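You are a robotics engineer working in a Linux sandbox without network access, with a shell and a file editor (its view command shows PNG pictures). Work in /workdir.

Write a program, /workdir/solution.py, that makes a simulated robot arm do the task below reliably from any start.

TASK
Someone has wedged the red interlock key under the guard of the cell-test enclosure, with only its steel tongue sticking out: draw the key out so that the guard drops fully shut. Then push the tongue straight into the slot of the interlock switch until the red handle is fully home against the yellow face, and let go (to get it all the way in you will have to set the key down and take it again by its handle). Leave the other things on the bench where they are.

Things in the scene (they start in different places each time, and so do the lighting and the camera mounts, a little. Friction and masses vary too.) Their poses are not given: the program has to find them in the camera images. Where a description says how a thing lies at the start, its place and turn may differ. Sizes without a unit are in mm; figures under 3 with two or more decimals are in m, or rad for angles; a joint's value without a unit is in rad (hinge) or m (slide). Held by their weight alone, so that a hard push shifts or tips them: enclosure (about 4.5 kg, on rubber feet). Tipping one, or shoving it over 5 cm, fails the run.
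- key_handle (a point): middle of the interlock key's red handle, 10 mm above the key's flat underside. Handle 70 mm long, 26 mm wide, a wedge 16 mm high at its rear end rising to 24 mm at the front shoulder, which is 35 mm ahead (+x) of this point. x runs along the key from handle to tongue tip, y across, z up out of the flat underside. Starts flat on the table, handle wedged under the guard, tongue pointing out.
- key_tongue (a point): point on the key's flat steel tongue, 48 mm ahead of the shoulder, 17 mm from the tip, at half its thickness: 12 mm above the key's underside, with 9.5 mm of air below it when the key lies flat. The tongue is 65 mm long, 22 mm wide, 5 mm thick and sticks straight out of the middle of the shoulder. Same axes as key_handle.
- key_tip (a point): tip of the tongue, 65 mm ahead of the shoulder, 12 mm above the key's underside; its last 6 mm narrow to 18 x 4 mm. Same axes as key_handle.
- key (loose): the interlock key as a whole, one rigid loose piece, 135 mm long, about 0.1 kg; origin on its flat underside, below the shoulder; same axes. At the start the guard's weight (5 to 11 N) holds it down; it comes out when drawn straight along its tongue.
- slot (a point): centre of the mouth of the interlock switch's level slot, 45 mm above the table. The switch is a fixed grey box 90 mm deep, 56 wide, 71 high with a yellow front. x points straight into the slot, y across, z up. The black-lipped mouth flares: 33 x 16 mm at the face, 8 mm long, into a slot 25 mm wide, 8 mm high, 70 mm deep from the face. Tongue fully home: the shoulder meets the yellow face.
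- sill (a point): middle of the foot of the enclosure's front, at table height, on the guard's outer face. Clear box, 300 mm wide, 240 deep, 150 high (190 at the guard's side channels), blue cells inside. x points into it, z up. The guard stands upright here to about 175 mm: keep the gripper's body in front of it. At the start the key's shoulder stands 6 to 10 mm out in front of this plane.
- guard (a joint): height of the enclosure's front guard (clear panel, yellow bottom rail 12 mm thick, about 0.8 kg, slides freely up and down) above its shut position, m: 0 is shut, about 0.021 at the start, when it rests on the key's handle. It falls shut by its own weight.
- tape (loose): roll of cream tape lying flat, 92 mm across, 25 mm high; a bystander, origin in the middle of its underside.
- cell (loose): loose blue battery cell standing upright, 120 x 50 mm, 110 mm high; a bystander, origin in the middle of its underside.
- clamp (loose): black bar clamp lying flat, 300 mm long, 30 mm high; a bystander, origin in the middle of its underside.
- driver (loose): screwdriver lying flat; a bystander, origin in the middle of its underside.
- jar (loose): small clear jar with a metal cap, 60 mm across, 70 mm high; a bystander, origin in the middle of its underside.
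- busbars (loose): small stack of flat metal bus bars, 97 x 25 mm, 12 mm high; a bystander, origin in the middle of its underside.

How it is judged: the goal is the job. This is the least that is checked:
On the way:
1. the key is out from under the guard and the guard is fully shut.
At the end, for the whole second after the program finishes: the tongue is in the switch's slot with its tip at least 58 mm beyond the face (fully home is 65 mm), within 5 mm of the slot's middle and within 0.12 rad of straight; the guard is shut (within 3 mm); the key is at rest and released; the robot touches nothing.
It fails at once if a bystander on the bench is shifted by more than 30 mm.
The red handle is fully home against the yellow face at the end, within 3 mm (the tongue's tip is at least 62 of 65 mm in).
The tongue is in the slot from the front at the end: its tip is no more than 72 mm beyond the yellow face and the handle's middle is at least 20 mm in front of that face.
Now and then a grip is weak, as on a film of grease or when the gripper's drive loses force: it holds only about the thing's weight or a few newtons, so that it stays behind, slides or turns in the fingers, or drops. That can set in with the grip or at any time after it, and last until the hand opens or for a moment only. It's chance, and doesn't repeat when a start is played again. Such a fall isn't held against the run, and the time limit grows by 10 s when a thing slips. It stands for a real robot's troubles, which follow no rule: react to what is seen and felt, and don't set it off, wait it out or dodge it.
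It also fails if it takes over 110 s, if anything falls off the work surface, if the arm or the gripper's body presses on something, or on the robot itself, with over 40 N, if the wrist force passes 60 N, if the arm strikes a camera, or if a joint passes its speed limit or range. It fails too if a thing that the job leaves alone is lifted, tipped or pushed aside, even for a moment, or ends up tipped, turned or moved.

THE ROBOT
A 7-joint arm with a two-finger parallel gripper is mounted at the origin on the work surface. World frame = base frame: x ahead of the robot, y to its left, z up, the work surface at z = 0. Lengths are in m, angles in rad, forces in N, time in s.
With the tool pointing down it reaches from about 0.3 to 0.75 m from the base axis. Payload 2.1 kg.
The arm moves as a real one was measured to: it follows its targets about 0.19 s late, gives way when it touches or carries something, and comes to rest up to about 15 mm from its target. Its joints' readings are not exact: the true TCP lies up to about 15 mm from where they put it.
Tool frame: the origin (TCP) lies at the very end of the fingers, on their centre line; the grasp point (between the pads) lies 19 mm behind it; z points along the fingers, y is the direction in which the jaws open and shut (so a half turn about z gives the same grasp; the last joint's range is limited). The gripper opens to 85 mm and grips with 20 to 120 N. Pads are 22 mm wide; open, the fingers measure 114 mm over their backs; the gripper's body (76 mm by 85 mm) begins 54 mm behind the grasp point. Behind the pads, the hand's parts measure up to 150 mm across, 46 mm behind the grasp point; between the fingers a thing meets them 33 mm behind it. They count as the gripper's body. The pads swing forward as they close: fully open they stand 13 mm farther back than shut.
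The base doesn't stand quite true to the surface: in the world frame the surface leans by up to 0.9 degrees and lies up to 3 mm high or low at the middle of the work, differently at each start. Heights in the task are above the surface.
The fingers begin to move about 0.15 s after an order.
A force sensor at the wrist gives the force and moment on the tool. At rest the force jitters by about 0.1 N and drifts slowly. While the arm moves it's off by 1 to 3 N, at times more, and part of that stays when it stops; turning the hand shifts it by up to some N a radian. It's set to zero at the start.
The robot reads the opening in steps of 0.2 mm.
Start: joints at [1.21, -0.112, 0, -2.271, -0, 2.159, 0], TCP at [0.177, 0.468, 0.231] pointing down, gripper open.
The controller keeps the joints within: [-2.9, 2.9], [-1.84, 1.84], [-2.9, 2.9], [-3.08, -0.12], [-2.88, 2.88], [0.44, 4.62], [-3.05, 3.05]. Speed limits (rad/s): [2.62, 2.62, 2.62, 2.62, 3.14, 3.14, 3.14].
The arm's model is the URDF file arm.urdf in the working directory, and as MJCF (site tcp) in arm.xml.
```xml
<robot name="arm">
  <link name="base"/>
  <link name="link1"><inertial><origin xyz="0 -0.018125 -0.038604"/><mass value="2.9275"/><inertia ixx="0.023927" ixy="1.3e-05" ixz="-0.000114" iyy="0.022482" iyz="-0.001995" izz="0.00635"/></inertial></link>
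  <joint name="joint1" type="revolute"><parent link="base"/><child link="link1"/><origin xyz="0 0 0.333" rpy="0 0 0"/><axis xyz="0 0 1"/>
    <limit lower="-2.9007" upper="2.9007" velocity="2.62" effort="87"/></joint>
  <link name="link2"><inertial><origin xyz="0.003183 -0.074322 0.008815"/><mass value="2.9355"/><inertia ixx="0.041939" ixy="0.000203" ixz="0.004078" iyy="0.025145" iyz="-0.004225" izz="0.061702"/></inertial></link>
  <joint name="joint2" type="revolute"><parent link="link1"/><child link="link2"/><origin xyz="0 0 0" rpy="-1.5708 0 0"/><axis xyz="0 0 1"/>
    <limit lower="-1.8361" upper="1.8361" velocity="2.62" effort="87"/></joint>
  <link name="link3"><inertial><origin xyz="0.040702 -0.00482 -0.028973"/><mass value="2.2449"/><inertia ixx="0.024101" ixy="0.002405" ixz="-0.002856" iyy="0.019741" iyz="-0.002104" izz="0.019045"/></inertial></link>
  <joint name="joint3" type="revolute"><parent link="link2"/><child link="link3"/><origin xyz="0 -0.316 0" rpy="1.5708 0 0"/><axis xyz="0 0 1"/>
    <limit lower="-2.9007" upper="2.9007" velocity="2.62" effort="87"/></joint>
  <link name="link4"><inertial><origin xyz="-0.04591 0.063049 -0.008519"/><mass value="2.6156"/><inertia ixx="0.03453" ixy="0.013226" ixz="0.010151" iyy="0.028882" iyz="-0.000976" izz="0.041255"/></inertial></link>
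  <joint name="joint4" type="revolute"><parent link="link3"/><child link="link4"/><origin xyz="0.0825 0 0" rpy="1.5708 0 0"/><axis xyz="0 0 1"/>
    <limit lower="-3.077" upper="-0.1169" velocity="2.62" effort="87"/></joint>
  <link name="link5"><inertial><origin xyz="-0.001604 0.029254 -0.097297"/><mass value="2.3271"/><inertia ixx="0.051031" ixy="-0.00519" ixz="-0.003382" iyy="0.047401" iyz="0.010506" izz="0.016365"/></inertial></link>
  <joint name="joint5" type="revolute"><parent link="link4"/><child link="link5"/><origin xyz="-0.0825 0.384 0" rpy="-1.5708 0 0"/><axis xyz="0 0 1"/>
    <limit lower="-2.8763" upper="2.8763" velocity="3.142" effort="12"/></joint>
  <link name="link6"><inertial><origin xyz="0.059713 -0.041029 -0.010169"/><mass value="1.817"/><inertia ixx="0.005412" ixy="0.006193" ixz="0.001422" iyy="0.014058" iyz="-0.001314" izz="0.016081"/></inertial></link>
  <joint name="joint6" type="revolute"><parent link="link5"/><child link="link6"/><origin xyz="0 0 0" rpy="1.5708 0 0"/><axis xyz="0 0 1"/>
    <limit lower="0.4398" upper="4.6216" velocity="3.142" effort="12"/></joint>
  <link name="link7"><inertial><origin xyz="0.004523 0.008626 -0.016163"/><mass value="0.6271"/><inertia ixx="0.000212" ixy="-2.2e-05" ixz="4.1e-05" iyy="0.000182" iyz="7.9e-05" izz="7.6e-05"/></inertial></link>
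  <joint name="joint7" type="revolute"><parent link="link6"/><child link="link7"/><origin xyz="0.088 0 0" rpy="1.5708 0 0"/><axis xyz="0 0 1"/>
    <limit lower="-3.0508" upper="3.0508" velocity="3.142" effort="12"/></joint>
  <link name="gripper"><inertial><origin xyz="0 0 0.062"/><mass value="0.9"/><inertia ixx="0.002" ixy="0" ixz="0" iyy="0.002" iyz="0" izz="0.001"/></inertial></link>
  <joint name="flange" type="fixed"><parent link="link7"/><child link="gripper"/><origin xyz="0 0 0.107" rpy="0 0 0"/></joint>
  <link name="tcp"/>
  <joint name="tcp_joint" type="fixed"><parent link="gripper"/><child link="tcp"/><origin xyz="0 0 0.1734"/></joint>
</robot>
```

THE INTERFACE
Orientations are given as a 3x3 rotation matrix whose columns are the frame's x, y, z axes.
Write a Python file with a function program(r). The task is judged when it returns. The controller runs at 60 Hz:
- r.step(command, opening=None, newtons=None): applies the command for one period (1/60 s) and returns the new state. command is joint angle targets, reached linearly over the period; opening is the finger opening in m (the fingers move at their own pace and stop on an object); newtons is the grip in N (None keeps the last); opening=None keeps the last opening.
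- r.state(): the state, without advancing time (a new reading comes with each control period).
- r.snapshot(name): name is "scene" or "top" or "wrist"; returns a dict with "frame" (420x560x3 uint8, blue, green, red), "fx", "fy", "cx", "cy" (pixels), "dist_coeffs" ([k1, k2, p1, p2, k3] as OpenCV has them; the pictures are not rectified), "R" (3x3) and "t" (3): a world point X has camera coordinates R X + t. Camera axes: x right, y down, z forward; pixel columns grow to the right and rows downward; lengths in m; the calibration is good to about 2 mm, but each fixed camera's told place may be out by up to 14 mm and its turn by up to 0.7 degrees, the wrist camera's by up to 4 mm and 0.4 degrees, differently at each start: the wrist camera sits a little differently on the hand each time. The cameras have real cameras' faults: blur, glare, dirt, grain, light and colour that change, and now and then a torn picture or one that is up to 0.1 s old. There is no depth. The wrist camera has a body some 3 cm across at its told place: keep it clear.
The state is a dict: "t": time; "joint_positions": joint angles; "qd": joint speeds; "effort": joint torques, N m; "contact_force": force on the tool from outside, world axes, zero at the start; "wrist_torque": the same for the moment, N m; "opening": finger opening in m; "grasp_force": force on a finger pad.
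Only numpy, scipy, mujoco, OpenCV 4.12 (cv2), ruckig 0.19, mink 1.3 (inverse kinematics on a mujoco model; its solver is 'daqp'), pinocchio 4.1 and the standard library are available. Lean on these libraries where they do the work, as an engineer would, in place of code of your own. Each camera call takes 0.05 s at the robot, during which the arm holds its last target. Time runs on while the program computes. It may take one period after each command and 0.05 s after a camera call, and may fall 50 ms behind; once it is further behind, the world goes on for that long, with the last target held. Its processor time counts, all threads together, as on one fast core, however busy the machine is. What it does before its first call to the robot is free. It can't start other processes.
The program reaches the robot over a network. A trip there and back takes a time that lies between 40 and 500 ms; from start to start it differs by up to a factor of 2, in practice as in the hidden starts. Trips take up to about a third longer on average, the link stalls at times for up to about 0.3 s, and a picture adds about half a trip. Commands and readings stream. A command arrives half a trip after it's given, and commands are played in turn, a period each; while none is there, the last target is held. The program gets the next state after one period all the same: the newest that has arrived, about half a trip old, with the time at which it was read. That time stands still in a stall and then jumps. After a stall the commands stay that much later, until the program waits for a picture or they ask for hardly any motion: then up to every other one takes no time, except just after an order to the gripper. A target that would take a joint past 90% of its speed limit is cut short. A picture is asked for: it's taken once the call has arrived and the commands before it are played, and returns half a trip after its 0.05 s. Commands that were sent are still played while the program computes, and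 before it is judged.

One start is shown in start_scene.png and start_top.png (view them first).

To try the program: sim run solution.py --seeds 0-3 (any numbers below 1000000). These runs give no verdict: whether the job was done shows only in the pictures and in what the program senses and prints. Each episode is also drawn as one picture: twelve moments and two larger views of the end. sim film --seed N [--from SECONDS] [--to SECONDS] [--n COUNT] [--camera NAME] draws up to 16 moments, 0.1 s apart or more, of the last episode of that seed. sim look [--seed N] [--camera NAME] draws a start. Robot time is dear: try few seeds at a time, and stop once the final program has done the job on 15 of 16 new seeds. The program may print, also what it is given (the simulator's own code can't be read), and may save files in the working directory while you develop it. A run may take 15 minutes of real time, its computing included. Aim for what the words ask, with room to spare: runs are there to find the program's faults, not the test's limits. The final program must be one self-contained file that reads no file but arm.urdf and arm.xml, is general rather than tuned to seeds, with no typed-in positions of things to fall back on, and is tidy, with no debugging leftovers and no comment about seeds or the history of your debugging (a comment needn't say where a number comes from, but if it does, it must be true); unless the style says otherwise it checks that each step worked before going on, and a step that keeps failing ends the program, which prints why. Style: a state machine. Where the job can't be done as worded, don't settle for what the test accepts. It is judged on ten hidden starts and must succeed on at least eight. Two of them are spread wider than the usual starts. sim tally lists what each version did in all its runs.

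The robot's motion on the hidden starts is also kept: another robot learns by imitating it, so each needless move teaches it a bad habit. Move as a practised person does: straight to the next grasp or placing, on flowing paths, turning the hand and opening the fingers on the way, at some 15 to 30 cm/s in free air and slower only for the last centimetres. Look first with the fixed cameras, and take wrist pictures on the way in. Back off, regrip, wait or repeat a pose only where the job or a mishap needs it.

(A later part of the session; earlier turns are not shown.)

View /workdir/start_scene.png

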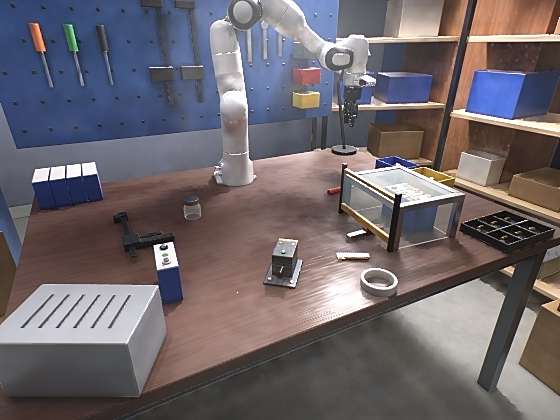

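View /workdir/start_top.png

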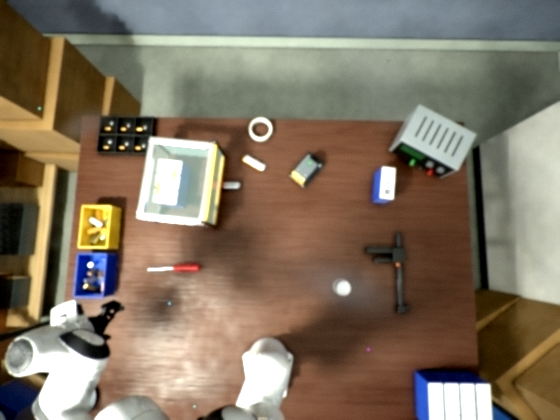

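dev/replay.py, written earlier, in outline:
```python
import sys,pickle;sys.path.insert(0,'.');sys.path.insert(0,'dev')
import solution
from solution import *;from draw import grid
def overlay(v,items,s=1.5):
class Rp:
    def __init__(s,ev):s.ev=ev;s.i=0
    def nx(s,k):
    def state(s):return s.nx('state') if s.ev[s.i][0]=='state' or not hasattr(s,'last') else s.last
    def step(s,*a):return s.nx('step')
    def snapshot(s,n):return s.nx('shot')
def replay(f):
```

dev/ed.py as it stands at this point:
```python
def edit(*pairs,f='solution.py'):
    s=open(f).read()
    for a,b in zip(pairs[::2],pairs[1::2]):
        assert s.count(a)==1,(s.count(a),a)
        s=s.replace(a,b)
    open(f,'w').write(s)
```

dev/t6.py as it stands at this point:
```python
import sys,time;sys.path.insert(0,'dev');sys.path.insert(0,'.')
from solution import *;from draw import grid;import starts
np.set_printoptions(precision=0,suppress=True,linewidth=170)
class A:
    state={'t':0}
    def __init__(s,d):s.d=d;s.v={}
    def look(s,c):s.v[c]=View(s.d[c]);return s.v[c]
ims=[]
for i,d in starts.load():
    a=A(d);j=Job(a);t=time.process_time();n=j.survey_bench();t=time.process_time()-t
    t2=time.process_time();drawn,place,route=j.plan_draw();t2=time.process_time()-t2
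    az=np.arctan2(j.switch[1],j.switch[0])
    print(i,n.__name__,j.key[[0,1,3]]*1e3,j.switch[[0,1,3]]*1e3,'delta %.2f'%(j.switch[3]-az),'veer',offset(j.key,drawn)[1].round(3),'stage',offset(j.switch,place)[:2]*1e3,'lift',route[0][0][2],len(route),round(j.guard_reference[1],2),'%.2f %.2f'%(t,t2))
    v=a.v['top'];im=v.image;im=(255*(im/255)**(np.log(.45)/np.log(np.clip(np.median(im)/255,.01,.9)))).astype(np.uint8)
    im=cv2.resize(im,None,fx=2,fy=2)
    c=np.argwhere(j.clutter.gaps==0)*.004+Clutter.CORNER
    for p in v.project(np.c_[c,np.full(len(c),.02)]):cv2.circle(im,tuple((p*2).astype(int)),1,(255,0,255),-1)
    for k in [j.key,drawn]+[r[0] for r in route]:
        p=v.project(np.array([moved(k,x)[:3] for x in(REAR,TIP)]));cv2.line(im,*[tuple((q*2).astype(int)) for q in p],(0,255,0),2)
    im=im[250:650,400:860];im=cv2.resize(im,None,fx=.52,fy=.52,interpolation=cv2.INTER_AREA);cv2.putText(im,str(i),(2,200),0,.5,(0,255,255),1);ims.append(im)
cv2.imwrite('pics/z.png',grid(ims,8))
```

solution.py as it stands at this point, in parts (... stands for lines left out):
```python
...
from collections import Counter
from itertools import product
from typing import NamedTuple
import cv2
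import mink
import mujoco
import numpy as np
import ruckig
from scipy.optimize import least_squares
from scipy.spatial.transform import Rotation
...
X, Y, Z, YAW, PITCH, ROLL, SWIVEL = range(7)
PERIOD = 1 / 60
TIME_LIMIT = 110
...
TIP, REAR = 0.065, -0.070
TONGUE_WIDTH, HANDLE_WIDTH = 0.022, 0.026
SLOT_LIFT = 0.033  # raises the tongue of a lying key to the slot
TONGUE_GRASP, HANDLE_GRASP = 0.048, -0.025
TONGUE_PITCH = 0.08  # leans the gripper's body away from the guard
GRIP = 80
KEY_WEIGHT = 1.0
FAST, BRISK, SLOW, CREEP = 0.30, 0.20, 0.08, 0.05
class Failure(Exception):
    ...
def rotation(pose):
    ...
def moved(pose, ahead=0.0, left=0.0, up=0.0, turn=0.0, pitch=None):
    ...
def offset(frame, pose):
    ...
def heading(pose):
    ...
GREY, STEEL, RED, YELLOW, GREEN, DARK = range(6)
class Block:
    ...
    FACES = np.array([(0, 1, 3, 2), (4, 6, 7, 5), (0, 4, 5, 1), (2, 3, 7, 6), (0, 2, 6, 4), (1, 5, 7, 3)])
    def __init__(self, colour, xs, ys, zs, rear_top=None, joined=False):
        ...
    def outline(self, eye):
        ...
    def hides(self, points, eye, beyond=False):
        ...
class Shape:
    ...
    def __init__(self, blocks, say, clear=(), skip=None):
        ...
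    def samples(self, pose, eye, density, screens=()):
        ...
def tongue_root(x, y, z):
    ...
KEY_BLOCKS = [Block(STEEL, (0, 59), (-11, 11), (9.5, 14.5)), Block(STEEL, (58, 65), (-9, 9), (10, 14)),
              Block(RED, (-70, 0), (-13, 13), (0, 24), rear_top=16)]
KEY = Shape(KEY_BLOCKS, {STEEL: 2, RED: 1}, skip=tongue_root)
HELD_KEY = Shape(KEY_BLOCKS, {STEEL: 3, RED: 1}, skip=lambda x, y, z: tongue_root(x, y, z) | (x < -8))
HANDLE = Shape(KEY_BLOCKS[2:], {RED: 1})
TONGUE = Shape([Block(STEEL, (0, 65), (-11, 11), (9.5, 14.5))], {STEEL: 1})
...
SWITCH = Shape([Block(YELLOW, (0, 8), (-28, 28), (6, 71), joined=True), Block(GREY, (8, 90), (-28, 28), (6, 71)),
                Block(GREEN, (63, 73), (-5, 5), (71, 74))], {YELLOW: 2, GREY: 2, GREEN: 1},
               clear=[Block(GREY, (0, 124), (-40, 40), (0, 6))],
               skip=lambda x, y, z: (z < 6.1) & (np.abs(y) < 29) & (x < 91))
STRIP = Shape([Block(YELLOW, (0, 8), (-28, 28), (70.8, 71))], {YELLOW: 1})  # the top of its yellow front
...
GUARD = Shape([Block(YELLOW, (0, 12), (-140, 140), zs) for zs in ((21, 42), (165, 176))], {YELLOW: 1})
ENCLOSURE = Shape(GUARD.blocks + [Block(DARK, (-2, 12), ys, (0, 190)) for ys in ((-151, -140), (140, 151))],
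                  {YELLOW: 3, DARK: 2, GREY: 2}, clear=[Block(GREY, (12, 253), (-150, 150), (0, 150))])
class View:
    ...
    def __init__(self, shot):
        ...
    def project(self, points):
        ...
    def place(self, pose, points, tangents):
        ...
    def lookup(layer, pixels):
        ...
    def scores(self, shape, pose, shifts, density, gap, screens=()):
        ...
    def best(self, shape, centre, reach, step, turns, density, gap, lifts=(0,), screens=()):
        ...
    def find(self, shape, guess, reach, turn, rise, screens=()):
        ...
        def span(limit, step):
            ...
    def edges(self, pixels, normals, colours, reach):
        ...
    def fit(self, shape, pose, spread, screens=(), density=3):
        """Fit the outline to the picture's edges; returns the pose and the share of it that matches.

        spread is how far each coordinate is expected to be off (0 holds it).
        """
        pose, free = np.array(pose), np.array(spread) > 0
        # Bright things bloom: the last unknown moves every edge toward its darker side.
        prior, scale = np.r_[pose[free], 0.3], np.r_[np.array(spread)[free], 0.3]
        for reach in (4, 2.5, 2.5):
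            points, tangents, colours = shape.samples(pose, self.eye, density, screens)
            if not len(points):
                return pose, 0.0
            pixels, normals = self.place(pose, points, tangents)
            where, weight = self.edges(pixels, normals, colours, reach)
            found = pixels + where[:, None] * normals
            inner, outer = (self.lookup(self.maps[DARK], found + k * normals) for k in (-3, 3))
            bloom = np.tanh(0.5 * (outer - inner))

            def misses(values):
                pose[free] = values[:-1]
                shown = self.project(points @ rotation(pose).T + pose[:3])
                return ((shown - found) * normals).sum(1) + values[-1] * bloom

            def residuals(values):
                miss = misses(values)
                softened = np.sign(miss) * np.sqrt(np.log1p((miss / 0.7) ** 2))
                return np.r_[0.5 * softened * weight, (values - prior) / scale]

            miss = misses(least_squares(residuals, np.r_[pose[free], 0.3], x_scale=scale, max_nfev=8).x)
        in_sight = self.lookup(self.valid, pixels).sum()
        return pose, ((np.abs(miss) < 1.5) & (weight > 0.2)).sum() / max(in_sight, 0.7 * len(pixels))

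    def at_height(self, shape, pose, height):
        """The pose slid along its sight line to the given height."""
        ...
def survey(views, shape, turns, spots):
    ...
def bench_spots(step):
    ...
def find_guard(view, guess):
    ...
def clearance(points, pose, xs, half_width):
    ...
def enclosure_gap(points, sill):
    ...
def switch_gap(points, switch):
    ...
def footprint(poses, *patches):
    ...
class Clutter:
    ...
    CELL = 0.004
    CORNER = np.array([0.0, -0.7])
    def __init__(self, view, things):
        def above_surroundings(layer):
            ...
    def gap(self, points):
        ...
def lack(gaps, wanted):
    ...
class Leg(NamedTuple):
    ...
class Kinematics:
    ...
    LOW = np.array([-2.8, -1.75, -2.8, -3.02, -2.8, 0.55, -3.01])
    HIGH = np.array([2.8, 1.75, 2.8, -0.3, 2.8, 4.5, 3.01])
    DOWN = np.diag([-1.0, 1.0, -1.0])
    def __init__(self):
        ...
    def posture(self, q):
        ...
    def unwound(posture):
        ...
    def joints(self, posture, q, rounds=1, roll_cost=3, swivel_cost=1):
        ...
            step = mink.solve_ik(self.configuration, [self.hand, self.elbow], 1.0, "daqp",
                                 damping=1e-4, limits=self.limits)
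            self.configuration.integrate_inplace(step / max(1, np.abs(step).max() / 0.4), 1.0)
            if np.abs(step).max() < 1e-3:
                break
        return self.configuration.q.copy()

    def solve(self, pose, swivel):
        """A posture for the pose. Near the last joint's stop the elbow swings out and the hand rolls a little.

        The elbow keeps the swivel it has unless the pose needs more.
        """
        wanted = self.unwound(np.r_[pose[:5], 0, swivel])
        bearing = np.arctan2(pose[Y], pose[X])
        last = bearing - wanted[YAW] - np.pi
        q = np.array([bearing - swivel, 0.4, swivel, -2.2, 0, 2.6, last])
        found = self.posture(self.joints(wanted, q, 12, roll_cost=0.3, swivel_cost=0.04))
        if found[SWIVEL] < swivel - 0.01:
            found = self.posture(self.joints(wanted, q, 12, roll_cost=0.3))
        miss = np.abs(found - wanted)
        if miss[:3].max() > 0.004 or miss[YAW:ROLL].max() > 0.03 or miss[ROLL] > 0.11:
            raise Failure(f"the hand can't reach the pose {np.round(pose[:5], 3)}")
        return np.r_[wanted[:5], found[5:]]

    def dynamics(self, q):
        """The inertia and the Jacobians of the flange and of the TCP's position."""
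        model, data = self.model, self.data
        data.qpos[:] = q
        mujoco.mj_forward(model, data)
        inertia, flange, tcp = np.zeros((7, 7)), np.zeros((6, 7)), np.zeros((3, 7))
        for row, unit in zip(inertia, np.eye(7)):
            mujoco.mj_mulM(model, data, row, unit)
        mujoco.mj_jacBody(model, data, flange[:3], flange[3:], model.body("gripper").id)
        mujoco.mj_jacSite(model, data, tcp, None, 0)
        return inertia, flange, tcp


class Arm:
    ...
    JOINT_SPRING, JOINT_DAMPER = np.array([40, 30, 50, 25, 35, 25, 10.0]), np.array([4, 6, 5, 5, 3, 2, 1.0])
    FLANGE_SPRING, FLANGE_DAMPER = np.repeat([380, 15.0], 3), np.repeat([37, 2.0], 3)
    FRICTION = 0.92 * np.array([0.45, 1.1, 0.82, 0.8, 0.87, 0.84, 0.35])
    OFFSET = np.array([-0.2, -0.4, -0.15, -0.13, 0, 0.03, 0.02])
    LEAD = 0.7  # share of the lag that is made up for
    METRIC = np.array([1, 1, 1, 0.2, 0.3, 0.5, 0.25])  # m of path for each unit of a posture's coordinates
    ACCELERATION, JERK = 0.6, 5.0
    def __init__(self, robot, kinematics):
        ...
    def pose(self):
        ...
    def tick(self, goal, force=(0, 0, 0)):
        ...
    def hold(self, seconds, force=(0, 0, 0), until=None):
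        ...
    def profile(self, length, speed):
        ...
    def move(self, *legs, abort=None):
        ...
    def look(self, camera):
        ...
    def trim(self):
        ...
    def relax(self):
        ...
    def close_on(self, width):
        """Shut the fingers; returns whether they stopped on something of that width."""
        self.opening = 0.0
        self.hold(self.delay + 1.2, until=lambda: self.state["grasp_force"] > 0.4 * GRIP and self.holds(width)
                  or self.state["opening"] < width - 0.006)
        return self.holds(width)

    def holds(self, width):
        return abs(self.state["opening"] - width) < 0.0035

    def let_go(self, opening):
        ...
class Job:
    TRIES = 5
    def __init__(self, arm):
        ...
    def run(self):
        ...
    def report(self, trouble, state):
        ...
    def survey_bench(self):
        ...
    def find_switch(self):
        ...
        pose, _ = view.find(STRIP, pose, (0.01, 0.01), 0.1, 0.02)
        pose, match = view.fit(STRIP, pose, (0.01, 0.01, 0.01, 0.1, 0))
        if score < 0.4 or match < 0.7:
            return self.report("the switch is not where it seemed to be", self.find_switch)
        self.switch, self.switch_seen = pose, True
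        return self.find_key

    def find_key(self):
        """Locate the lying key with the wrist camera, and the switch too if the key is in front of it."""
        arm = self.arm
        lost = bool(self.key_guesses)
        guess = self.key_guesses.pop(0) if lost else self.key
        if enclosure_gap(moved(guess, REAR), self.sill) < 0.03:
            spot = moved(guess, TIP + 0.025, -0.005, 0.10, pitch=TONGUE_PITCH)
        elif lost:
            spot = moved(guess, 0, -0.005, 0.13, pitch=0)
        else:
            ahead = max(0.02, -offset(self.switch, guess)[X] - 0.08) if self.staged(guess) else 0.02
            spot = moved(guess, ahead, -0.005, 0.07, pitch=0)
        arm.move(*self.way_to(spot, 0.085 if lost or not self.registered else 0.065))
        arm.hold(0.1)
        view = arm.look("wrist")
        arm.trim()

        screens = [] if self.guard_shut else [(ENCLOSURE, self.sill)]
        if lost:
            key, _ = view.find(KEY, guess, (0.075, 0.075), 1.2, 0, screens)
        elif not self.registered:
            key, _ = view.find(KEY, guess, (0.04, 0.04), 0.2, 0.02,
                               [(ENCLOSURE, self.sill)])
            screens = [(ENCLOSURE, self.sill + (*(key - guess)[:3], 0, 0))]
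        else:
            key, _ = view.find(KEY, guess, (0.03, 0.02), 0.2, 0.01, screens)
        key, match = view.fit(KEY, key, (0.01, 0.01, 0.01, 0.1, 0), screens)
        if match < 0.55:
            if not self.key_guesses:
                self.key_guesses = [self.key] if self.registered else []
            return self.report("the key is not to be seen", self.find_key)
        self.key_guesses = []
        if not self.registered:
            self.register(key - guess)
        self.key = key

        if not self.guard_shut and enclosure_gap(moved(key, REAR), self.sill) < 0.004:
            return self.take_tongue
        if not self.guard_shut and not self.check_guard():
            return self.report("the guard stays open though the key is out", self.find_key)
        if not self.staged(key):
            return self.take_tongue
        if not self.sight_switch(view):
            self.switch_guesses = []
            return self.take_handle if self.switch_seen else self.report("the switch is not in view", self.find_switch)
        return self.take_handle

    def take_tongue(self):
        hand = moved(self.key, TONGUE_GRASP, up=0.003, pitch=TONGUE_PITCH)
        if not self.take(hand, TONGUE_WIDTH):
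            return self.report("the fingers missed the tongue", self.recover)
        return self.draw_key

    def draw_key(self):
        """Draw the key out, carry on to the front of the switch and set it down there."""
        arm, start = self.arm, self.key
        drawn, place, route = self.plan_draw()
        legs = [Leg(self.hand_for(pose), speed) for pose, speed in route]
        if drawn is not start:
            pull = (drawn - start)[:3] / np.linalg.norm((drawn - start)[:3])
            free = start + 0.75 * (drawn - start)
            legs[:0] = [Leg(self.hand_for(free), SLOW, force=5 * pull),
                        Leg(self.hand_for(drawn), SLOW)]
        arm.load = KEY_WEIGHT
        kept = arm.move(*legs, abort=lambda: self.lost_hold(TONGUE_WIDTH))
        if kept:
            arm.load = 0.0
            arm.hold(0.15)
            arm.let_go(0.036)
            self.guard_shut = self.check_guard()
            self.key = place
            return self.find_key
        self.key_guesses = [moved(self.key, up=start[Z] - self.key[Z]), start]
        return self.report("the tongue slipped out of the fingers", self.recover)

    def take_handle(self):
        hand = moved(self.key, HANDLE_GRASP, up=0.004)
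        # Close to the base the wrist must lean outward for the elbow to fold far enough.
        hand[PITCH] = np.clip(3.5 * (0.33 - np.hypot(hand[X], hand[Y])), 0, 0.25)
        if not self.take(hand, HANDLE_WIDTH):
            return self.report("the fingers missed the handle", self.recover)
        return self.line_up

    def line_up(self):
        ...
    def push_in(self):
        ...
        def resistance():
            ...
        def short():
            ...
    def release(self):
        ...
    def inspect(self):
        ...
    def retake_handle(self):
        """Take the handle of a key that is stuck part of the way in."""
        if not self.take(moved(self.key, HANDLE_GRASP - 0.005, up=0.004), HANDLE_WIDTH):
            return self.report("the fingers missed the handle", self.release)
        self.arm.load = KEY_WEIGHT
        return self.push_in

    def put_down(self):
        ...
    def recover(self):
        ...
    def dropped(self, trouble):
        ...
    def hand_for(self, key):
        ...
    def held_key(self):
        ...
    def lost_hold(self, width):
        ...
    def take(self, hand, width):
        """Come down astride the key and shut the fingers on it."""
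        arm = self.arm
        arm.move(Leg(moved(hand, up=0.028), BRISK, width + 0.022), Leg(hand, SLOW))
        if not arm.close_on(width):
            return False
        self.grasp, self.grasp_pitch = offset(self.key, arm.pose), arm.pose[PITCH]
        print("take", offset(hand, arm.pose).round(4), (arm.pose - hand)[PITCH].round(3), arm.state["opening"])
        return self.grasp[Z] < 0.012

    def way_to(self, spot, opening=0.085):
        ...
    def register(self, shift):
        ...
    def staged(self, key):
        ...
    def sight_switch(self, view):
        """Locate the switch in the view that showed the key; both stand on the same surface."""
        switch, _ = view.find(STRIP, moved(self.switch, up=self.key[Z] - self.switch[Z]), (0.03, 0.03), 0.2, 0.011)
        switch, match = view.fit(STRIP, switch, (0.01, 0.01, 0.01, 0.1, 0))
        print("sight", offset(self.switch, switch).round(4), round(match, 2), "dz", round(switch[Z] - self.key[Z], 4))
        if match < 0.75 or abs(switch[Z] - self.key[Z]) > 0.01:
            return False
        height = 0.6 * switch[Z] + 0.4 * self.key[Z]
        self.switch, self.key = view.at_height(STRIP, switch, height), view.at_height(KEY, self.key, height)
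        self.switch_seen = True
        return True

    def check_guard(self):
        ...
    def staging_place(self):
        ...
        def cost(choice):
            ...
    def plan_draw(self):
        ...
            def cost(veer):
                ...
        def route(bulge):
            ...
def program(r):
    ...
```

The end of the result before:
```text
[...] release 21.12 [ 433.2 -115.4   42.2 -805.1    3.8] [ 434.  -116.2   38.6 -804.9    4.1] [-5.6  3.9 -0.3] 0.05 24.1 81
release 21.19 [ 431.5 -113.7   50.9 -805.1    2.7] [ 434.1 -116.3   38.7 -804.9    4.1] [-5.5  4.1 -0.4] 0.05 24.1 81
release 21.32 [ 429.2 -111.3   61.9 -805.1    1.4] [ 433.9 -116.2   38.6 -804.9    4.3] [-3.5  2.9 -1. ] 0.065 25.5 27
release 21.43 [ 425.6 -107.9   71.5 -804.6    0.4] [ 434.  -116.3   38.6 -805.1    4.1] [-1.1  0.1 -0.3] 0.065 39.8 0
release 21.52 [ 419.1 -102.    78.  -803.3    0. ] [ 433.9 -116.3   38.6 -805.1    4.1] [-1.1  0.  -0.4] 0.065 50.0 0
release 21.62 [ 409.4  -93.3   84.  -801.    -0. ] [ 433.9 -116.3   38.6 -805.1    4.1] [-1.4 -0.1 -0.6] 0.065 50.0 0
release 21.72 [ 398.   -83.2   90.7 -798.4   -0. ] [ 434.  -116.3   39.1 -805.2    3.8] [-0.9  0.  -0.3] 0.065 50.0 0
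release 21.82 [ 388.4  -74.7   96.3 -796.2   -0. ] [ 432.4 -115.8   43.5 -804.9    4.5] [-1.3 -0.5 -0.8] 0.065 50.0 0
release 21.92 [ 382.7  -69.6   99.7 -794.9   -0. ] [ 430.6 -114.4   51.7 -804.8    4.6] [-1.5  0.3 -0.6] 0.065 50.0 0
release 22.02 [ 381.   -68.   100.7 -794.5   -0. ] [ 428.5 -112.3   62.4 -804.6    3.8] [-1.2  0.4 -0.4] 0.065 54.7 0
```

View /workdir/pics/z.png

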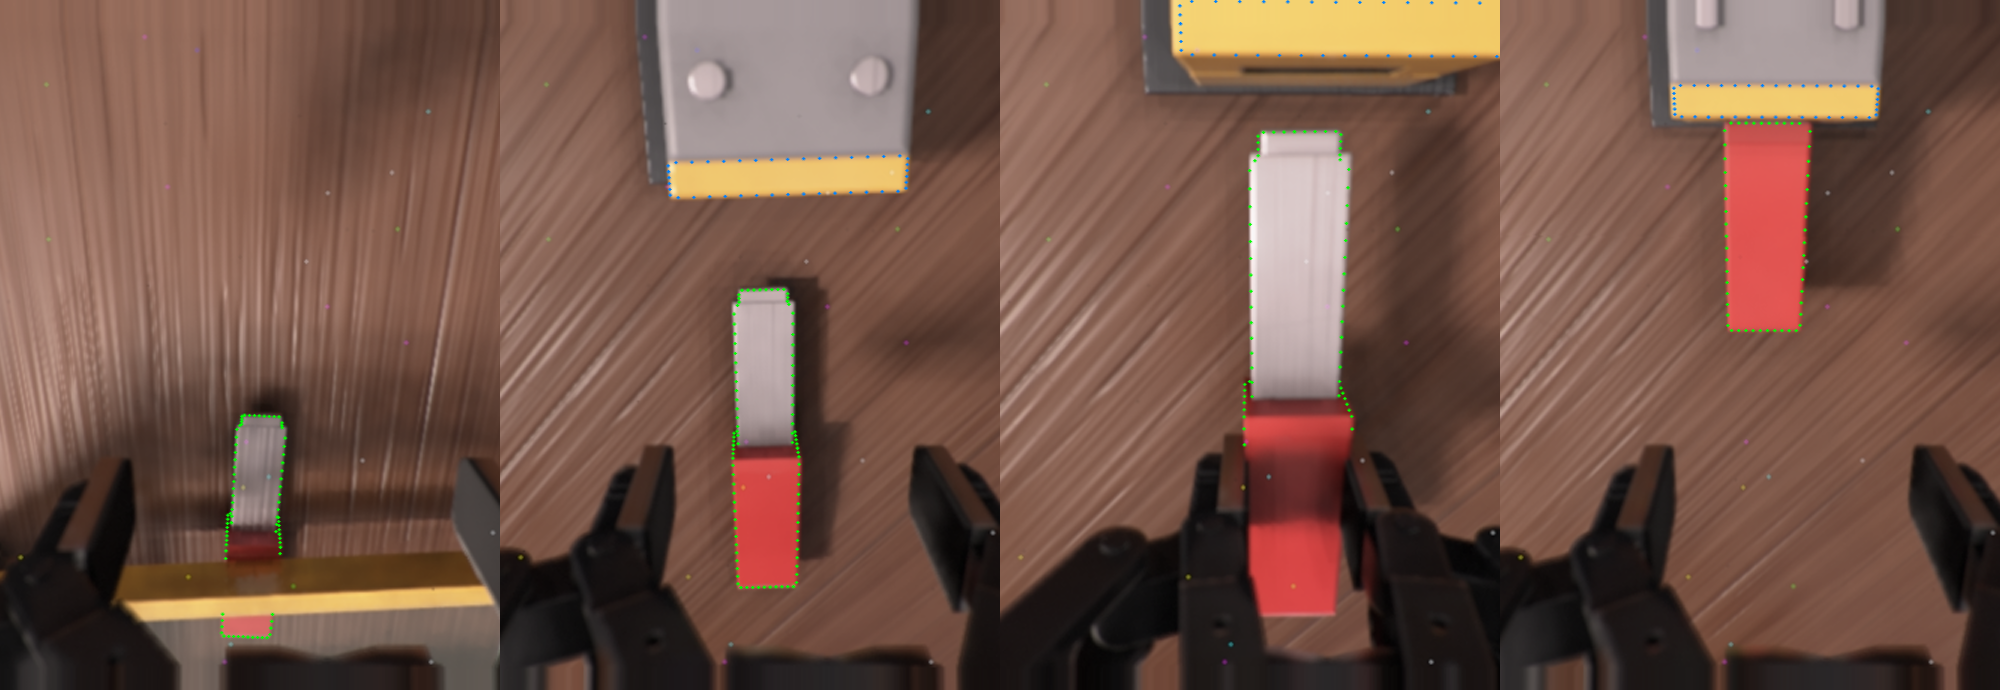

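```bash
cd /workdir; cat > dev/t7.py <<'E'
from replay import *
log,shots,ev=pickle.load(open(sys.argv[1],'rb'))
calls=[];of=View.fit
def fit(v,shape,pose,spread,screens=(),density=3):
    r=of(v,shape,pose,spread,screens,density)
    if v.eye[2]<.5:calls.append((v,shape,pose,spread,screens,r))
    return r
View.fit=fit;program(Rp(ev));View.fit=of
names={id(x):n for n,x in vars(solution).items() if isinstance(x,Shape)}
for v,shape,pose,spread,scr,r in calls:
    print(names[id(shape)],'in',pose,'out',r)
    if shape in(KEY,HELD_KEY):
        print('   again',v.fit(shape,r[0],(.01,.01,.02,.1,0),scr),'pitch',v.fit(shape,r[0],(.01,.01,.02,.1,.2),scr))
        P,T,C=shape.samples(r[0],v.eye,3,scr);px,n=v.place(r[0],P,T);w,k=v.edges(px,n,C,2.5)
        for t in np.unique(T.round(5),axis=0):
            m=(T.round(5)==t).all(1);print('      ',(P[m].mean(0)*1e3).round(),m.sum(),w[m].round(1)[::2],k[m].mean().round(1))
    else: print('   free',v.fit(shape,r[0],(.01,.01,.02,.1,0),scr))
E
python dev/t7.py data/run_22479790.pkl
```

```text
take [0.0007 0.0008 0.0012 0.0006] 0.001 0.019367000000000002
guard 0.89 0.018 0.92
sight [-0.0048  0.      0.0007  0.0306] 1.0 dz 0.0075
take [ 0.0001  0.001  -0.      0.0009] 0.0 0.024978
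line_up [-0.0012  0.0022 -0.0008  0.0125] -0.004 0.0006 0.87
  strip [-0.0004  0.001   0.     -0.0029] 0.67 key [-0.0766  0.0043  0.0332  0.0167]
push 4 -0.0002 3.5 [0.0002 0.     0.0009 0.0007]
inspect [-0.0001  0.0018  0.     -0.0002] -0.044 0.99
23.0 s: done, the guard is shut and the key is home
KEY in [ 0.5364  0.2204  0.006  -1.5912  0.    ] out (array([ 0.5366,  0.2231,  0.003 , -1.5901,  0.    ]), np.float64(0.9669421487603306))
   again (array([ 0.5366,  0.2232,  0.0029, -1.5901,  0.    ]), np.float64(0.9669421487603306)) pitch (array([ 0.5366,  0.2231,  0.0031, -1.59  , -0.0005]), np.float64(0.9669421487603306))
       [-40.  13.  19.] 8 [-0.3 -0.9  0.4  0.3] 1.0
       [30. 11. 10.] 21 [ 0.1  0.5  0.1  0.4  0.2 -0.2  0.3  0.3  0.3  0.7  0.3] 1.0
       [62.  9. 10.] 6 [-0.  -0.1 -0.2] 1.0
       [-70.  -0.  16.] 15 [ 0.5  0.4  0.2  0.1  0.1 -0.  -0.3 -0.4] 1.0
       [  0. -13.  12.] 12 [ 0.9  1.3  1.1  0.7 -0.  -0. ] 0.8
       [ 0. 13. 12.] 12 [-0.6 -0.7 -0.1  0.3  0.1 -0.2] 0.8
       [65. -0. 10.] 13 [ 0.3  0.4  0.4  0.4 -0.  -0.3 -0.5] 1.0
       [59.  0. 10.] 2 [0.6] 1.0
       [ 0. 12.  0.] 1 [0.5] 0.2
       [64. -9. 14.] 3 [ 2.9 -0.3] 0.9
       [ 29. -11.  15.] 20 [-0.4 -0.2 -0.   0.1  0.2  0.2  0.2  0.2  0.2  0.2] 1.0
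       [-45. -13.  19.] 8 [0.1 0.1 0.  0.7] 0.9
KEY in [ 0.3838 -0.0549  0.     -0.7951  0.    ] out (array([ 0.3817, -0.0532, -0.0037, -0.8025,  0.    ]), np.float64(0.9602649006622517))
   again (array([ 0.3817, -0.0532, -0.0038, -0.8025,  0.    ]), np.float64(0.9602649006622517)) pitch (array([ 0.3829, -0.0544, -0.0004, -0.8018, -0.0284]), np.float64(0.9664429530201343))
       [-35.  13.  20.] 22 [0.4 0.5 0.7 0.5 0.5 0.7 0.5 0.5 0.7 0.5 0.6] 1.0
       [30. 11. 15.] 23 [1.  0.7 0.7 0.9 0.9 0.6 0.6 0.8 0.8 0.5 0.6 0.5] 1.0
       [62.  9. 14.] 6 [0.1 0.3 4. ] 0.7
       [-70.  -0.  16.] 15 [ 0.6  0.3  0.3  0.2  0.2  0.2  0.2 -0.5] 1.0
       [  0. -13.  12.] 11 [ 1.1  1.2  1.1  0.6 -0.3  0.4] 0.8
       [ 0. 13. 12.] 10 [ 0.6  0.5  0.4 -0.3 -0.4] 0.8
       [65. -0. 10.] 13 [ 0.7  0.7  0.7  0.3  0.  -0.   0.1] 1.0
       [59.  0. 10.] 2 [2.] 1.0
       [0. 0. 0.] 2 [-0.3] 0.1
       [62. -9. 14.] 6 [ 4.1 -0.4 -0.2] 0.7
       [ 30. -11.  15.] 21 [0.4 0.6 0.8 0.8 0.8 0.8 0.8 0.8 0.8 0.8 0.8] 1.0
       [-35. -13.  20.] 20 [0.2 0.2 0.5 0.7 0.8 0.9 0.9 0.9 1.  1.3] 1.0
STRIP in [ 0.4507 -0.1324  0.0043 -0.7951  0.    ] out (array([ 0.4513, -0.1322,  0.0037, -0.7944,  0.    ]), np.float64(1.0))
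   free (array([ 0.4513, -0.1322,  0.0038, -0.7945,  0.    ]), np.float64(1.0))
HELD_KEY in [ 0.4011 -0.0737  0.037  -0.7628  0.    ] out (array([ 0.401 , -0.0736,  0.0332, -0.7804, -0.0043]), np.float64(0.8673469387755102))
   again (array([ 0.401 , -0.0736,  0.0328, -0.7812, -0.0043]), np.float64(0.8775510204081632)) pitch (array([ 0.4012, -0.0738,  0.0322, -0.7806, -0.0293]), np.float64(0.8673469387755102))
       [-5. 13. 23.] 3 [0.7 0.3] 0.9
       [30. 11. 15.] 23 [0.1 0.2 0.4 0.5 0.5 0.5 0.6 0.6 0.6 0.8 0.8 0.5] 1.0
       [62.  9. 10.] 7 [-1.7 -1.6 -1.4  4.6] 0.7
       [  0. -13.  13.] 9 [1.  1.5 1.3 1.4 0.6] 0.8
       [ 0. 13. 12.] 9 [ 0.2 -0.5 -0.8 -0.4  0.5] 1.0
       [65. -0. 14.] 13 [0.1 0.4 0.3 0.3 0.2 0.2 0.2] 1.0
       [59.  0. 10.] 2 [3.5] 0.2
       [ 0. 12.  0.] 1 [1.6] 1.0
       [62. -9. 14.] 7 [ 4.5 -0.8 -0.3 -0.4] 0.7
       [ 30. -11.  15.] 22 [-0.3 -0.2  0.2  0.3  0.   0.2  0.5  0.7  0.5  0.8  1.1] 1.0
       [ -3. -13.  24.] 2 [0.6] 1.0
HELD_KEY in [ 0.4012 -0.0737  0.034  -0.7804  0.    ] out (array([ 0.401 , -0.0735,  0.034 , -0.7806,  0.    ]), np.float64(0.8673469387755102))
   again (array([ 0.4009, -0.0735,  0.0329, -0.7813,  0.    ]), np.float64(0.8673469387755102)) pitch (array([ 0.4012, -0.0738,  0.0322, -0.7808, -0.029 ]), np.float64(0.8673469387755102))
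       [-5. 13. 23.] 3 [0.5 0. ] 0.9
       [30. 11. 15.] 23 [-0.1  0.1  0.3  0.4  0.4  0.4  0.4  0.4  0.5  0.6  0.6  0.3] 1.0
       [62.  9. 10.] 7 [-1.8 -1.7 -1.5  4.5] 0.7
       [  0. -13.  13.] 9 [0.9 1.6 1.5 1.5 0.5] 0.8
       [ 0. 13. 12.] 9 [ 0.1 -0.7 -0.7 -0.5  0.3] 1.0
       [65. -0. 14.] 13 [-0.   0.3  0.2  0.3  0.2  0.1  0. ] 1.0
       [59.  0. 10.] 2 [3.6] 0.2
       [ 0. 12.  0.] 1 [2.5] 1.0
       [62. -9. 14.] 7 [ 4.5 -0.8 -0.4 -0.5] 0.7
       [ 30. -11.  15.] 22 [-0.6 -0.3 -0.1  0.1 -0.1  0.   0.3  0.5  0.3  0.6  1. ] 1.0
       [ -3. -13.  24.] 2 [0.2] 1.0
STRIP in [ 0.451  -0.1323  0.0008 -0.7944  0.    ] out (array([ 0.4515, -0.1313,  0.0008, -0.7973,  0.    ]), np.float64(0.6666666666666666))
   free (array([ 0.452 , -0.1303,  0.0035, -0.7997,  0.    ]), np.float64(0.7857142857142857))
STRIP in [ 0.451  -0.1323  0.0008 -0.7944  0.    ] out (array([ 0.4513, -0.1328,  0.0008, -0.7965,  0.    ]), np.float64(0.8666666666666667))
   free (array([ 0.4514, -0.1322,  0.0043, -0.798 ,  0.    ]), np.float64(1.0))
HANDLE in [ 0.452  -0.1321  0.0338 -0.7965  0.    ] out (array([ 0.4525, -0.1315,  0.0338, -0.7967, -0.044 ]), np.float64(0.9873417721518988))
   free (array([ 0.4524, -0.1314,  0.0334, -0.7967, -0.044 ]), np.float64(1.0))
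```

```bash
cd /workdir; python - <<'E'
import sys;sys.path.insert(0,'dev')
from ed import edit
s=open('solution.py').read()
a=s.index("    def solve(self, pose, swivel)");b=s.index("    def dynamics")
s=s[:a]+'''    def solve(self, pose, swivel):
        """A posture for the pose, keeping the elbow's swivel unless more is needed.

        Near the last joint's stop the elbow swings out and the hand rolls a little; where
        even that is not enough, the hand turns less far than asked.
        """
        bearing = np.arctan2(pose[Y], pose[X])
        for shortfall in np.arange(0, 0.36, 0.04):
            wanted = self.unwound(np.r_[moved(pose, turn=-shortfall), 0, swivel])
            q = np.array([bearing - swivel, 0.4, swivel, -2.2, 0, 2.6, bearing - wanted[YAW] - np.pi])
            found = self.posture(self.joints(wanted, q, 12, roll_cost=0.3, swivel_cost=0.04))
            if not swivel - 0.01 < found[SWIVEL] < 1.35:
                wanted[SWIVEL] = np.clip(found[SWIVEL], swivel, 1.35)
                found = self.posture(self.joints(wanted, q, 12, roll_cost=0.3))
            miss = np.abs(found - wanted)
            if miss[:3].max() < 0.004 and miss[YAW:ROLL].max() < 0.03 and miss[ROLL] < 0.09:
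                return np.r_[wanted[:5], found[5:]]
        raise Failure(f"the hand can't reach the pose {np.round(pose[:5], 3)}")

'''+s[b:]
a=s.index("    def find_key(self)");b=s.index("    def take_tongue")
s=s[:a]+'''    def find_key(self):
        """Locate the lying key with the wrist camera, and the switch too if the key is in front of it."""
        arm = self.arm
        lost = bool(self.key_guesses)
        guess = self.key_guesses.pop(0) if lost else self.key
        if enclosure_gap(moved(guess, REAR), self.sill) < 0.03:
            spot = moved(guess, TIP + 0.025, -0.005, 0.10, pitch=TONGUE_PITCH)
        elif lost:
            spot = moved(guess, 0, -0.005, 0.14, pitch=0)
        else:
            ahead = max(0.02, -offset(self.switch, guess)[X] - 0.08) if self.staged(guess) else 0.02
            spot = moved(guess, ahead, -0.005, 0.07, pitch=0)
        arm.move(*self.way_to(spot, 0.085 if lost or not self.registered else 0.065))
        arm.hold(0.1)
        view = arm.look("wrist")
        arm.trim()

        screens = [] if self.guard_shut else [(ENCLOSURE, self.sill)]
        if lost:
            key, _ = view.best(KEY, guess, (0.15, 0.15), 0.004, np.arange(-1.5, 1.51, 0.1), 0.7, 4, screens=screens)
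            key, _ = view.find(KEY, key, (0.009, 0.009), 0.1, 0.011, screens)
        elif self.registered:
            key, _ = view.find(KEY, guess, (0.03, 0.02), 0.2, 0.011, screens)
        else:
            key, _ = view.find(KEY, guess, (0.04, 0.04), 0.2, 0.02, screens)
            screens = [(ENCLOSURE, self.sill + (*(key - guess)[:3], 0, 0))]
        key, match = view.fit(KEY, key, (0.01, 0.01, 0.01, 0.1, 0.02), screens)
        print("key", key.round(4), round(match, 2))
        if match < 0.55:
            self.key_guesses.append(guess)
            return self.report("the key is not to be seen", self.find_key)
        self.key, self.key_guesses = moved(key, pitch=0), []
        if not self.registered:
            self.register(self.key - guess)

        if not self.guard_shut and enclosure_gap(moved(key, REAR), self.sill) < 0.004:
            return self.take_tongue
        if not self.guard_shut and not self.check_guard():
            return self.report("the guard stays open though the key is out", self.find_key)
        if not self.staged(key):
            return self.take_tongue
        if self.sight_switch(view) or self.switch_seen:
            return self.take_handle
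        self.switch_guesses.insert(0, self.switch)
        return self.report("the switch is not in view", self.find_switch)

'''+s[b:]
open('solution.py','w').write(s)
edit("GRIP = 80","GRIP = 60",
"np.r_[pose[free], 0.3], np.r_[np.array(spread)[free], 0.3]","np.r_[pose[free], 0.15], np.r_[np.array(spread)[free], 0.15]",
"least_squares(residuals, np.r_[pose[free], 0.3]","least_squares(residuals, np.r_[pose[free], prior[-1]]",
'''        self.hold(self.delay + 1.2, until=lambda: self.state["grasp_force"] > 0.4 * GRIP and self.holds(width)
                  or self.state["opening"] < width - 0.006)''','''        self.hold(self.delay + 1.0, until=lambda: self.state["grasp_force"] > 0.4 * GRIP and self.holds(width)
                  or self.state["opening"] < width / 2)''',
'''        return abs(self.state["opening"] - width) < 0.0035''','''        """The pads give by some millimetres, most on the tongue's thin edges."""
        return width - 0.009 < self.state["opening"] < width + 0.004''',
"TONGUE_GRASP, up=0.003","TONGUE_GRASP, up=0.0045",
"HANDLE_GRASP, up=0.004)\n        # Close","HANDLE_GRASP, up=0.007)\n        # Close",
"HANDLE_GRASP - 0.005, up=0.004","HANDLE_GRASP - 0.005, up=0.005",
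"return self.grasp[Z] < 0.012","return offset(hand, arm.pose)[Z] < 0.007",
'''        if match < 0.75 or abs(switch[Z] - self.key[Z]) > 0.01:
            return False
        height = 0.6 * switch[Z] + 0.4 * self.key[Z]
        self.switch, self.key = view.at_height(STRIP, switch, height), view.at_height(KEY, self.key, height)
''','''        if match < 0.8 or abs(switch[Z] - self.key[Z]) > 0.014:
            return False
        self.switch, self.key = switch, view.at_height(KEY, self.key, switch[Z])
''',
"view.find(STRIP, moved(self.switch, up=self.key[Z] - self.switch[Z]), (0.03, 0.03), 0.2, 0.011)","view.find(STRIP, moved(self.switch, up=self.key[Z] - self.switch[Z]), (0.035, 0.035), 0.2, 0.011)",
'''        self.key_guesses = [moved(self.key, up=start[Z] - self.key[Z]), start]
''','''        self.key_guesses = [moved(pose, up=start[Z] - pose[Z]) for pose in (self.key, self.held_key(), start)]
''',
)
E
cat > dev/t8.py <<'E'
import sys;sys.path.insert(0,'.')
from solution import *
k=Kinematics();rng=np.random.default_rng(0);bad=0
for i in range(300):
    S=np.array([rng.uniform(.39,.72),rng.uniform(-.35,-.05),0,rng.uniform(-1.45,0.0),0]);sw=0;out=[]
    p=np.clip(3.5*(.33-np.hypot(*moved(S,-.132)[:2])),0,.25)
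    try:
        for h in(moved(S,-.059,up=.004,pitch=.08),moved(S,-.08,up=.07),moved(S,-.132,up=.007,pitch=p),moved(S,-.1,up=.04,pitch=p),moved(S,-.021,up=.04,pitch=p),moved(S,-.095,up=.1)):
            g=k.solve(h,sw);sw=g[6];out.append((h[3]-g[3],g[5],g[6]))
        out=np.array(out)
        if out[3:5,0].max()>.01 or np.abs(out[3:5,1]).max()>.07:print(S.round(2),'delta %.2f'%(S[3]-np.arctan2(S[1],S[0])),out.T.round(2).tolist())
    except Failure as e:print(S.round(2),e)
E
python dev/t8.py;  cat solution.py dev/wrap.py > dev/try.py; sim run dev/try.py --seeds 0,5,11,128
```

```text
[ 0.4  -0.11  0.   -0.13  0.  ] the hand can't reach the pose [ 0.301 -0.094  0.1   -0.127  0.   ]
[ 0.42 -0.16  0.   -0.11  0.  ] the hand can't reach the pose [ 0.345 -0.153  0.07  -0.106  0.   ]
[ 0.41 -0.2   0.   -0.37  0.  ] delta 0.08 [[0.0, 0.12, 0.0, 0.04, 0.0, 0.28], [-0.04, -0.07, -0.05, -0.08, -0.03, -0.08], [0.31, 0.31, 0.34, 0.34, 0.58, 0.58]]
[ 0.41 -0.33  0.   -0.19  0.  ] the hand can't reach the pose [ 0.321 -0.311  0.1   -0.19   0.   ]
[ 0.4  -0.3   0.   -0.17  0.  ] the hand can't reach the pose [ 0.319 -0.288  0.07  -0.169  0.   ]
[ 0.45 -0.17  0.   -0.06  0.  ] the hand can't reach the pose [ 0.367 -0.169  0.07  -0.06   0.   ]
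[ 0.41 -0.12  0.   -0.26  0.  ] delta 0.02 [[0.0, 0.04, 0.0, 0.0, 0.0, 0.2], [-0.04, -0.08, -0.06, -0.08, -0.05, -0.08], [0.2, 0.19, 0.19, 0.19, 0.43, 0.42]]
[ 0.52 -0.18  0.   -0.02  0.  ] the hand can't reach the pose [ 0.421 -0.178  0.1   -0.021  0.   ]
[ 0.42 -0.25  0.   -0.11  0.  ] the hand can't reach the pose [ 0.338 -0.245  0.07  -0.105  0.   ]
[ 0.45 -0.28  0.   -0.39  0.  ] the hand can't reach the pose [ 0.363 -0.241  0.1   -0.388  0.   ]
[ 0.45 -0.21  0.   -0.01  0.  ] the hand can't reach the pose [ 0.37  -0.208  0.07  -0.011  0.   ]
seed 0: ran (24.94 s, 0.42 s of it while the program computed)
  peaks (forces smoothed over 0.04 s; joint_speed as a share of its limit): {'wrist_N': 6.42, 'joint_speed': 0.26}
  printed:
    [0.0 survey_bench] [1.2 find_key] key [ 0.4867  0.2683  0.0174 -1.6782  0.002 ] 0.76
    [5.0 take_tongue] take [ 0.0005  0.0012  0.0013 -0.    ] 0.001 0.018824
    [7.0 draw_key] guard 0.71 0.019 0.6
    [12.8 find_key] key [ 0.5205 -0.2611  0.009  -0.3143 -0.021 ] 0.84
    sight [ 0.0011 -0.0014 -0.0062  0.0125] 1.0 dz 0.0022
    [14.7 take_handle] take [-0.0001  0.0016  0.001   0.0013] 0.001 0.024978
    [16.7 line_up] line_up [-0.0007  0.0015 -0.0016  0.0128] -0.02 0.0003 0.89
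      strip [-0.0011  0.0013  0.     -0.0002] 0.33 key [-0.076   0.0005  0.0332  0.011 ]
    [18.3 push_in] push 4 -0.0003 2.7 [ 0.0003 -0.0009  0.0016 -0.0014]
    [20.8 release] [22.1 inspect] inspect [ 0.0018  0.0008  0.     -0.0114] 0.002 0.68
    23.3 s: done, the guard is shut and the key is home
    data/run_22677117.pkl
seed 5: ran (23.57 s, 0.37 s of it while the program computed)
  peaks (forces smoothed over 0.04 s; joint_speed as a share of its limit): {'wrist_N': 7.13, 'joint_speed': 0.27}
  printed:
    [0.0 survey_bench] [1.0 find_key] key [ 0.6632  0.1853  0.0056 -1.7403 -0.0052] 0.88
    [5.2 take_tongue] take [ 0.0009  0.0003  0.0017 -0.0004] 0.002 0.020996
    [7.2 draw_key] guard 0.88 0.016 0.89
    [12.2 find_key] key [ 0.4761 -0.2354 -0.0007 -0.8009 -0.0087] 0.96
    sight [ 0.0034 -0.0019 -0.0032  0.0026] 1.0 dz 0.0031
    [14.0 take_handle] take [0.0002 0.0008 0.0013 0.0007] -0.001 0.024435000000000002
    [15.9 line_up] line_up [-0.0007  0.001  -0.0022 -0.001 ] 0.0 0.0023 0.94
      strip [-0.0004  0.0015  0.     -0.0007] 0.62 key [-0.0765  0.0018  0.0341  0.0033]
    [17.4 push_in] push 4 -0.0004 4.0 [ 0.0004 -0.0003  0.001  -0.0003]
    [19.8 release] [21.3 inspect] inspect [ 0.0014  0.0014 -0.0002 -0.0003] -0.021 0.98
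    22.0 s: done, the guard is shut and the key is home
    data/run_22676977.pkl
seed 11: ran (30.57 s, 0.46 s of it while the program computed)
  peaks (forces smoothed over 0.04 s; joint_speed as a share of its limit): {'wrist_N': 11.37, 'joint_speed': 0.33}
  printed:
    [0.0 survey_bench] 1.4 s: the fixed cameras leave the switch in doubt
    [1.4 find_switch] [6.3 find_key] key [ 0.5736  0.2364 -0.0008 -1.8159 -0.0082] 0.95
    [9.9 take_tongue] take [-0.0005  0.0005  0.0016 -0.0002] 0.003 0.020996
    [12.1 draw_key] guard 0.95 0.02 0.92
    [17.8 find_key] key [ 0.368  -0.2558 -0.0007 -0.5508 -0.0246] 0.93
    sight [-0.0036  0.0044 -0.0033  0.0097] 1.0 dz 0.0046
    [20.1 take_handle] take [0.0001 0.001  0.0001 0.0016] 0.001 0.024978
    [22.2 line_up] line_up [-0.0017  0.0011 -0.0044  0.0067] -0.006 0.004 0.91
      strip [-0.0005  0.0017  0.      0.0002] 0.81 key [-0.0762 -0.0007  0.0332  0.0093]
    [23.9 push_in] push 4 -0.0008 2.3 [ 0.0008 -0.0022  0.0013 -0.0017]
    [26.4 release] [27.9 inspect] inspect [ 0.0022  0.0012 -0.0004  0.001 ] -0.036 1.0
    28.9 s: done, the guard is shut and the key is home
    data/run_22692141.pkl
seed 128: ran (22.62 s, 0.26 s of it while the program computed)
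  peaks (forces smoothed over 0.04 s; joint_speed as a share of its limit): {'wrist_N': 6.18, 'joint_speed': 0.33}
  printed:
    [0.0 survey_bench] [0.9 find_key] key [ 0.6818  0.0662  0.0018 -1.5039 -0.0153] 0.94
    [5.3 take_tongue] take [ 0.0007  0.0003  0.0018 -0.0004] 0.001 0.01991
    [7.2 draw_key] guard 0.89 0.022 0.81
    [11.6 find_key] key [ 0.5096 -0.1264  0.0045 -0.4237 -0.0211] 0.95
    sight [0.0017 0.0057 0.0051 0.0257] 1.0 dz 0.0024
    [13.4 take_handle] take [-0.      0.0003  0.0008  0.0002] -0.0 0.024978
    [15.2 line_up] line_up [-0.001  -0.001  -0.0043 -0.0012] -0.008 0.0038 0.91
      strip [-0.0007  0.0015  0.      0.0011] 0.48 key [-0.076  -0.0007  0.0341  0.0056]
    [16.6 push_in] push 4 -0.0001 5.1 [0.0001 0.     0.0008 0.0001]
    [19.0 release] [20.5 inspect] inspect [ 0.0014  0.0014 -0.0002 -0.0012] -0.021 0.95
    21.2 s: done, the guard is shut and the key is home
    data/run_22680141.pkl
seed 0 drawn, picture: /workdir/pics/film_22_0.png
seed 5 drawn, picture: /workdir/pics/film_22_5.png
seed 11 drawn, picture: /workdir/pics/film_22_11.png
seed 128 drawn, picture: /workdir/pics/film_22_128.png
4 run
```

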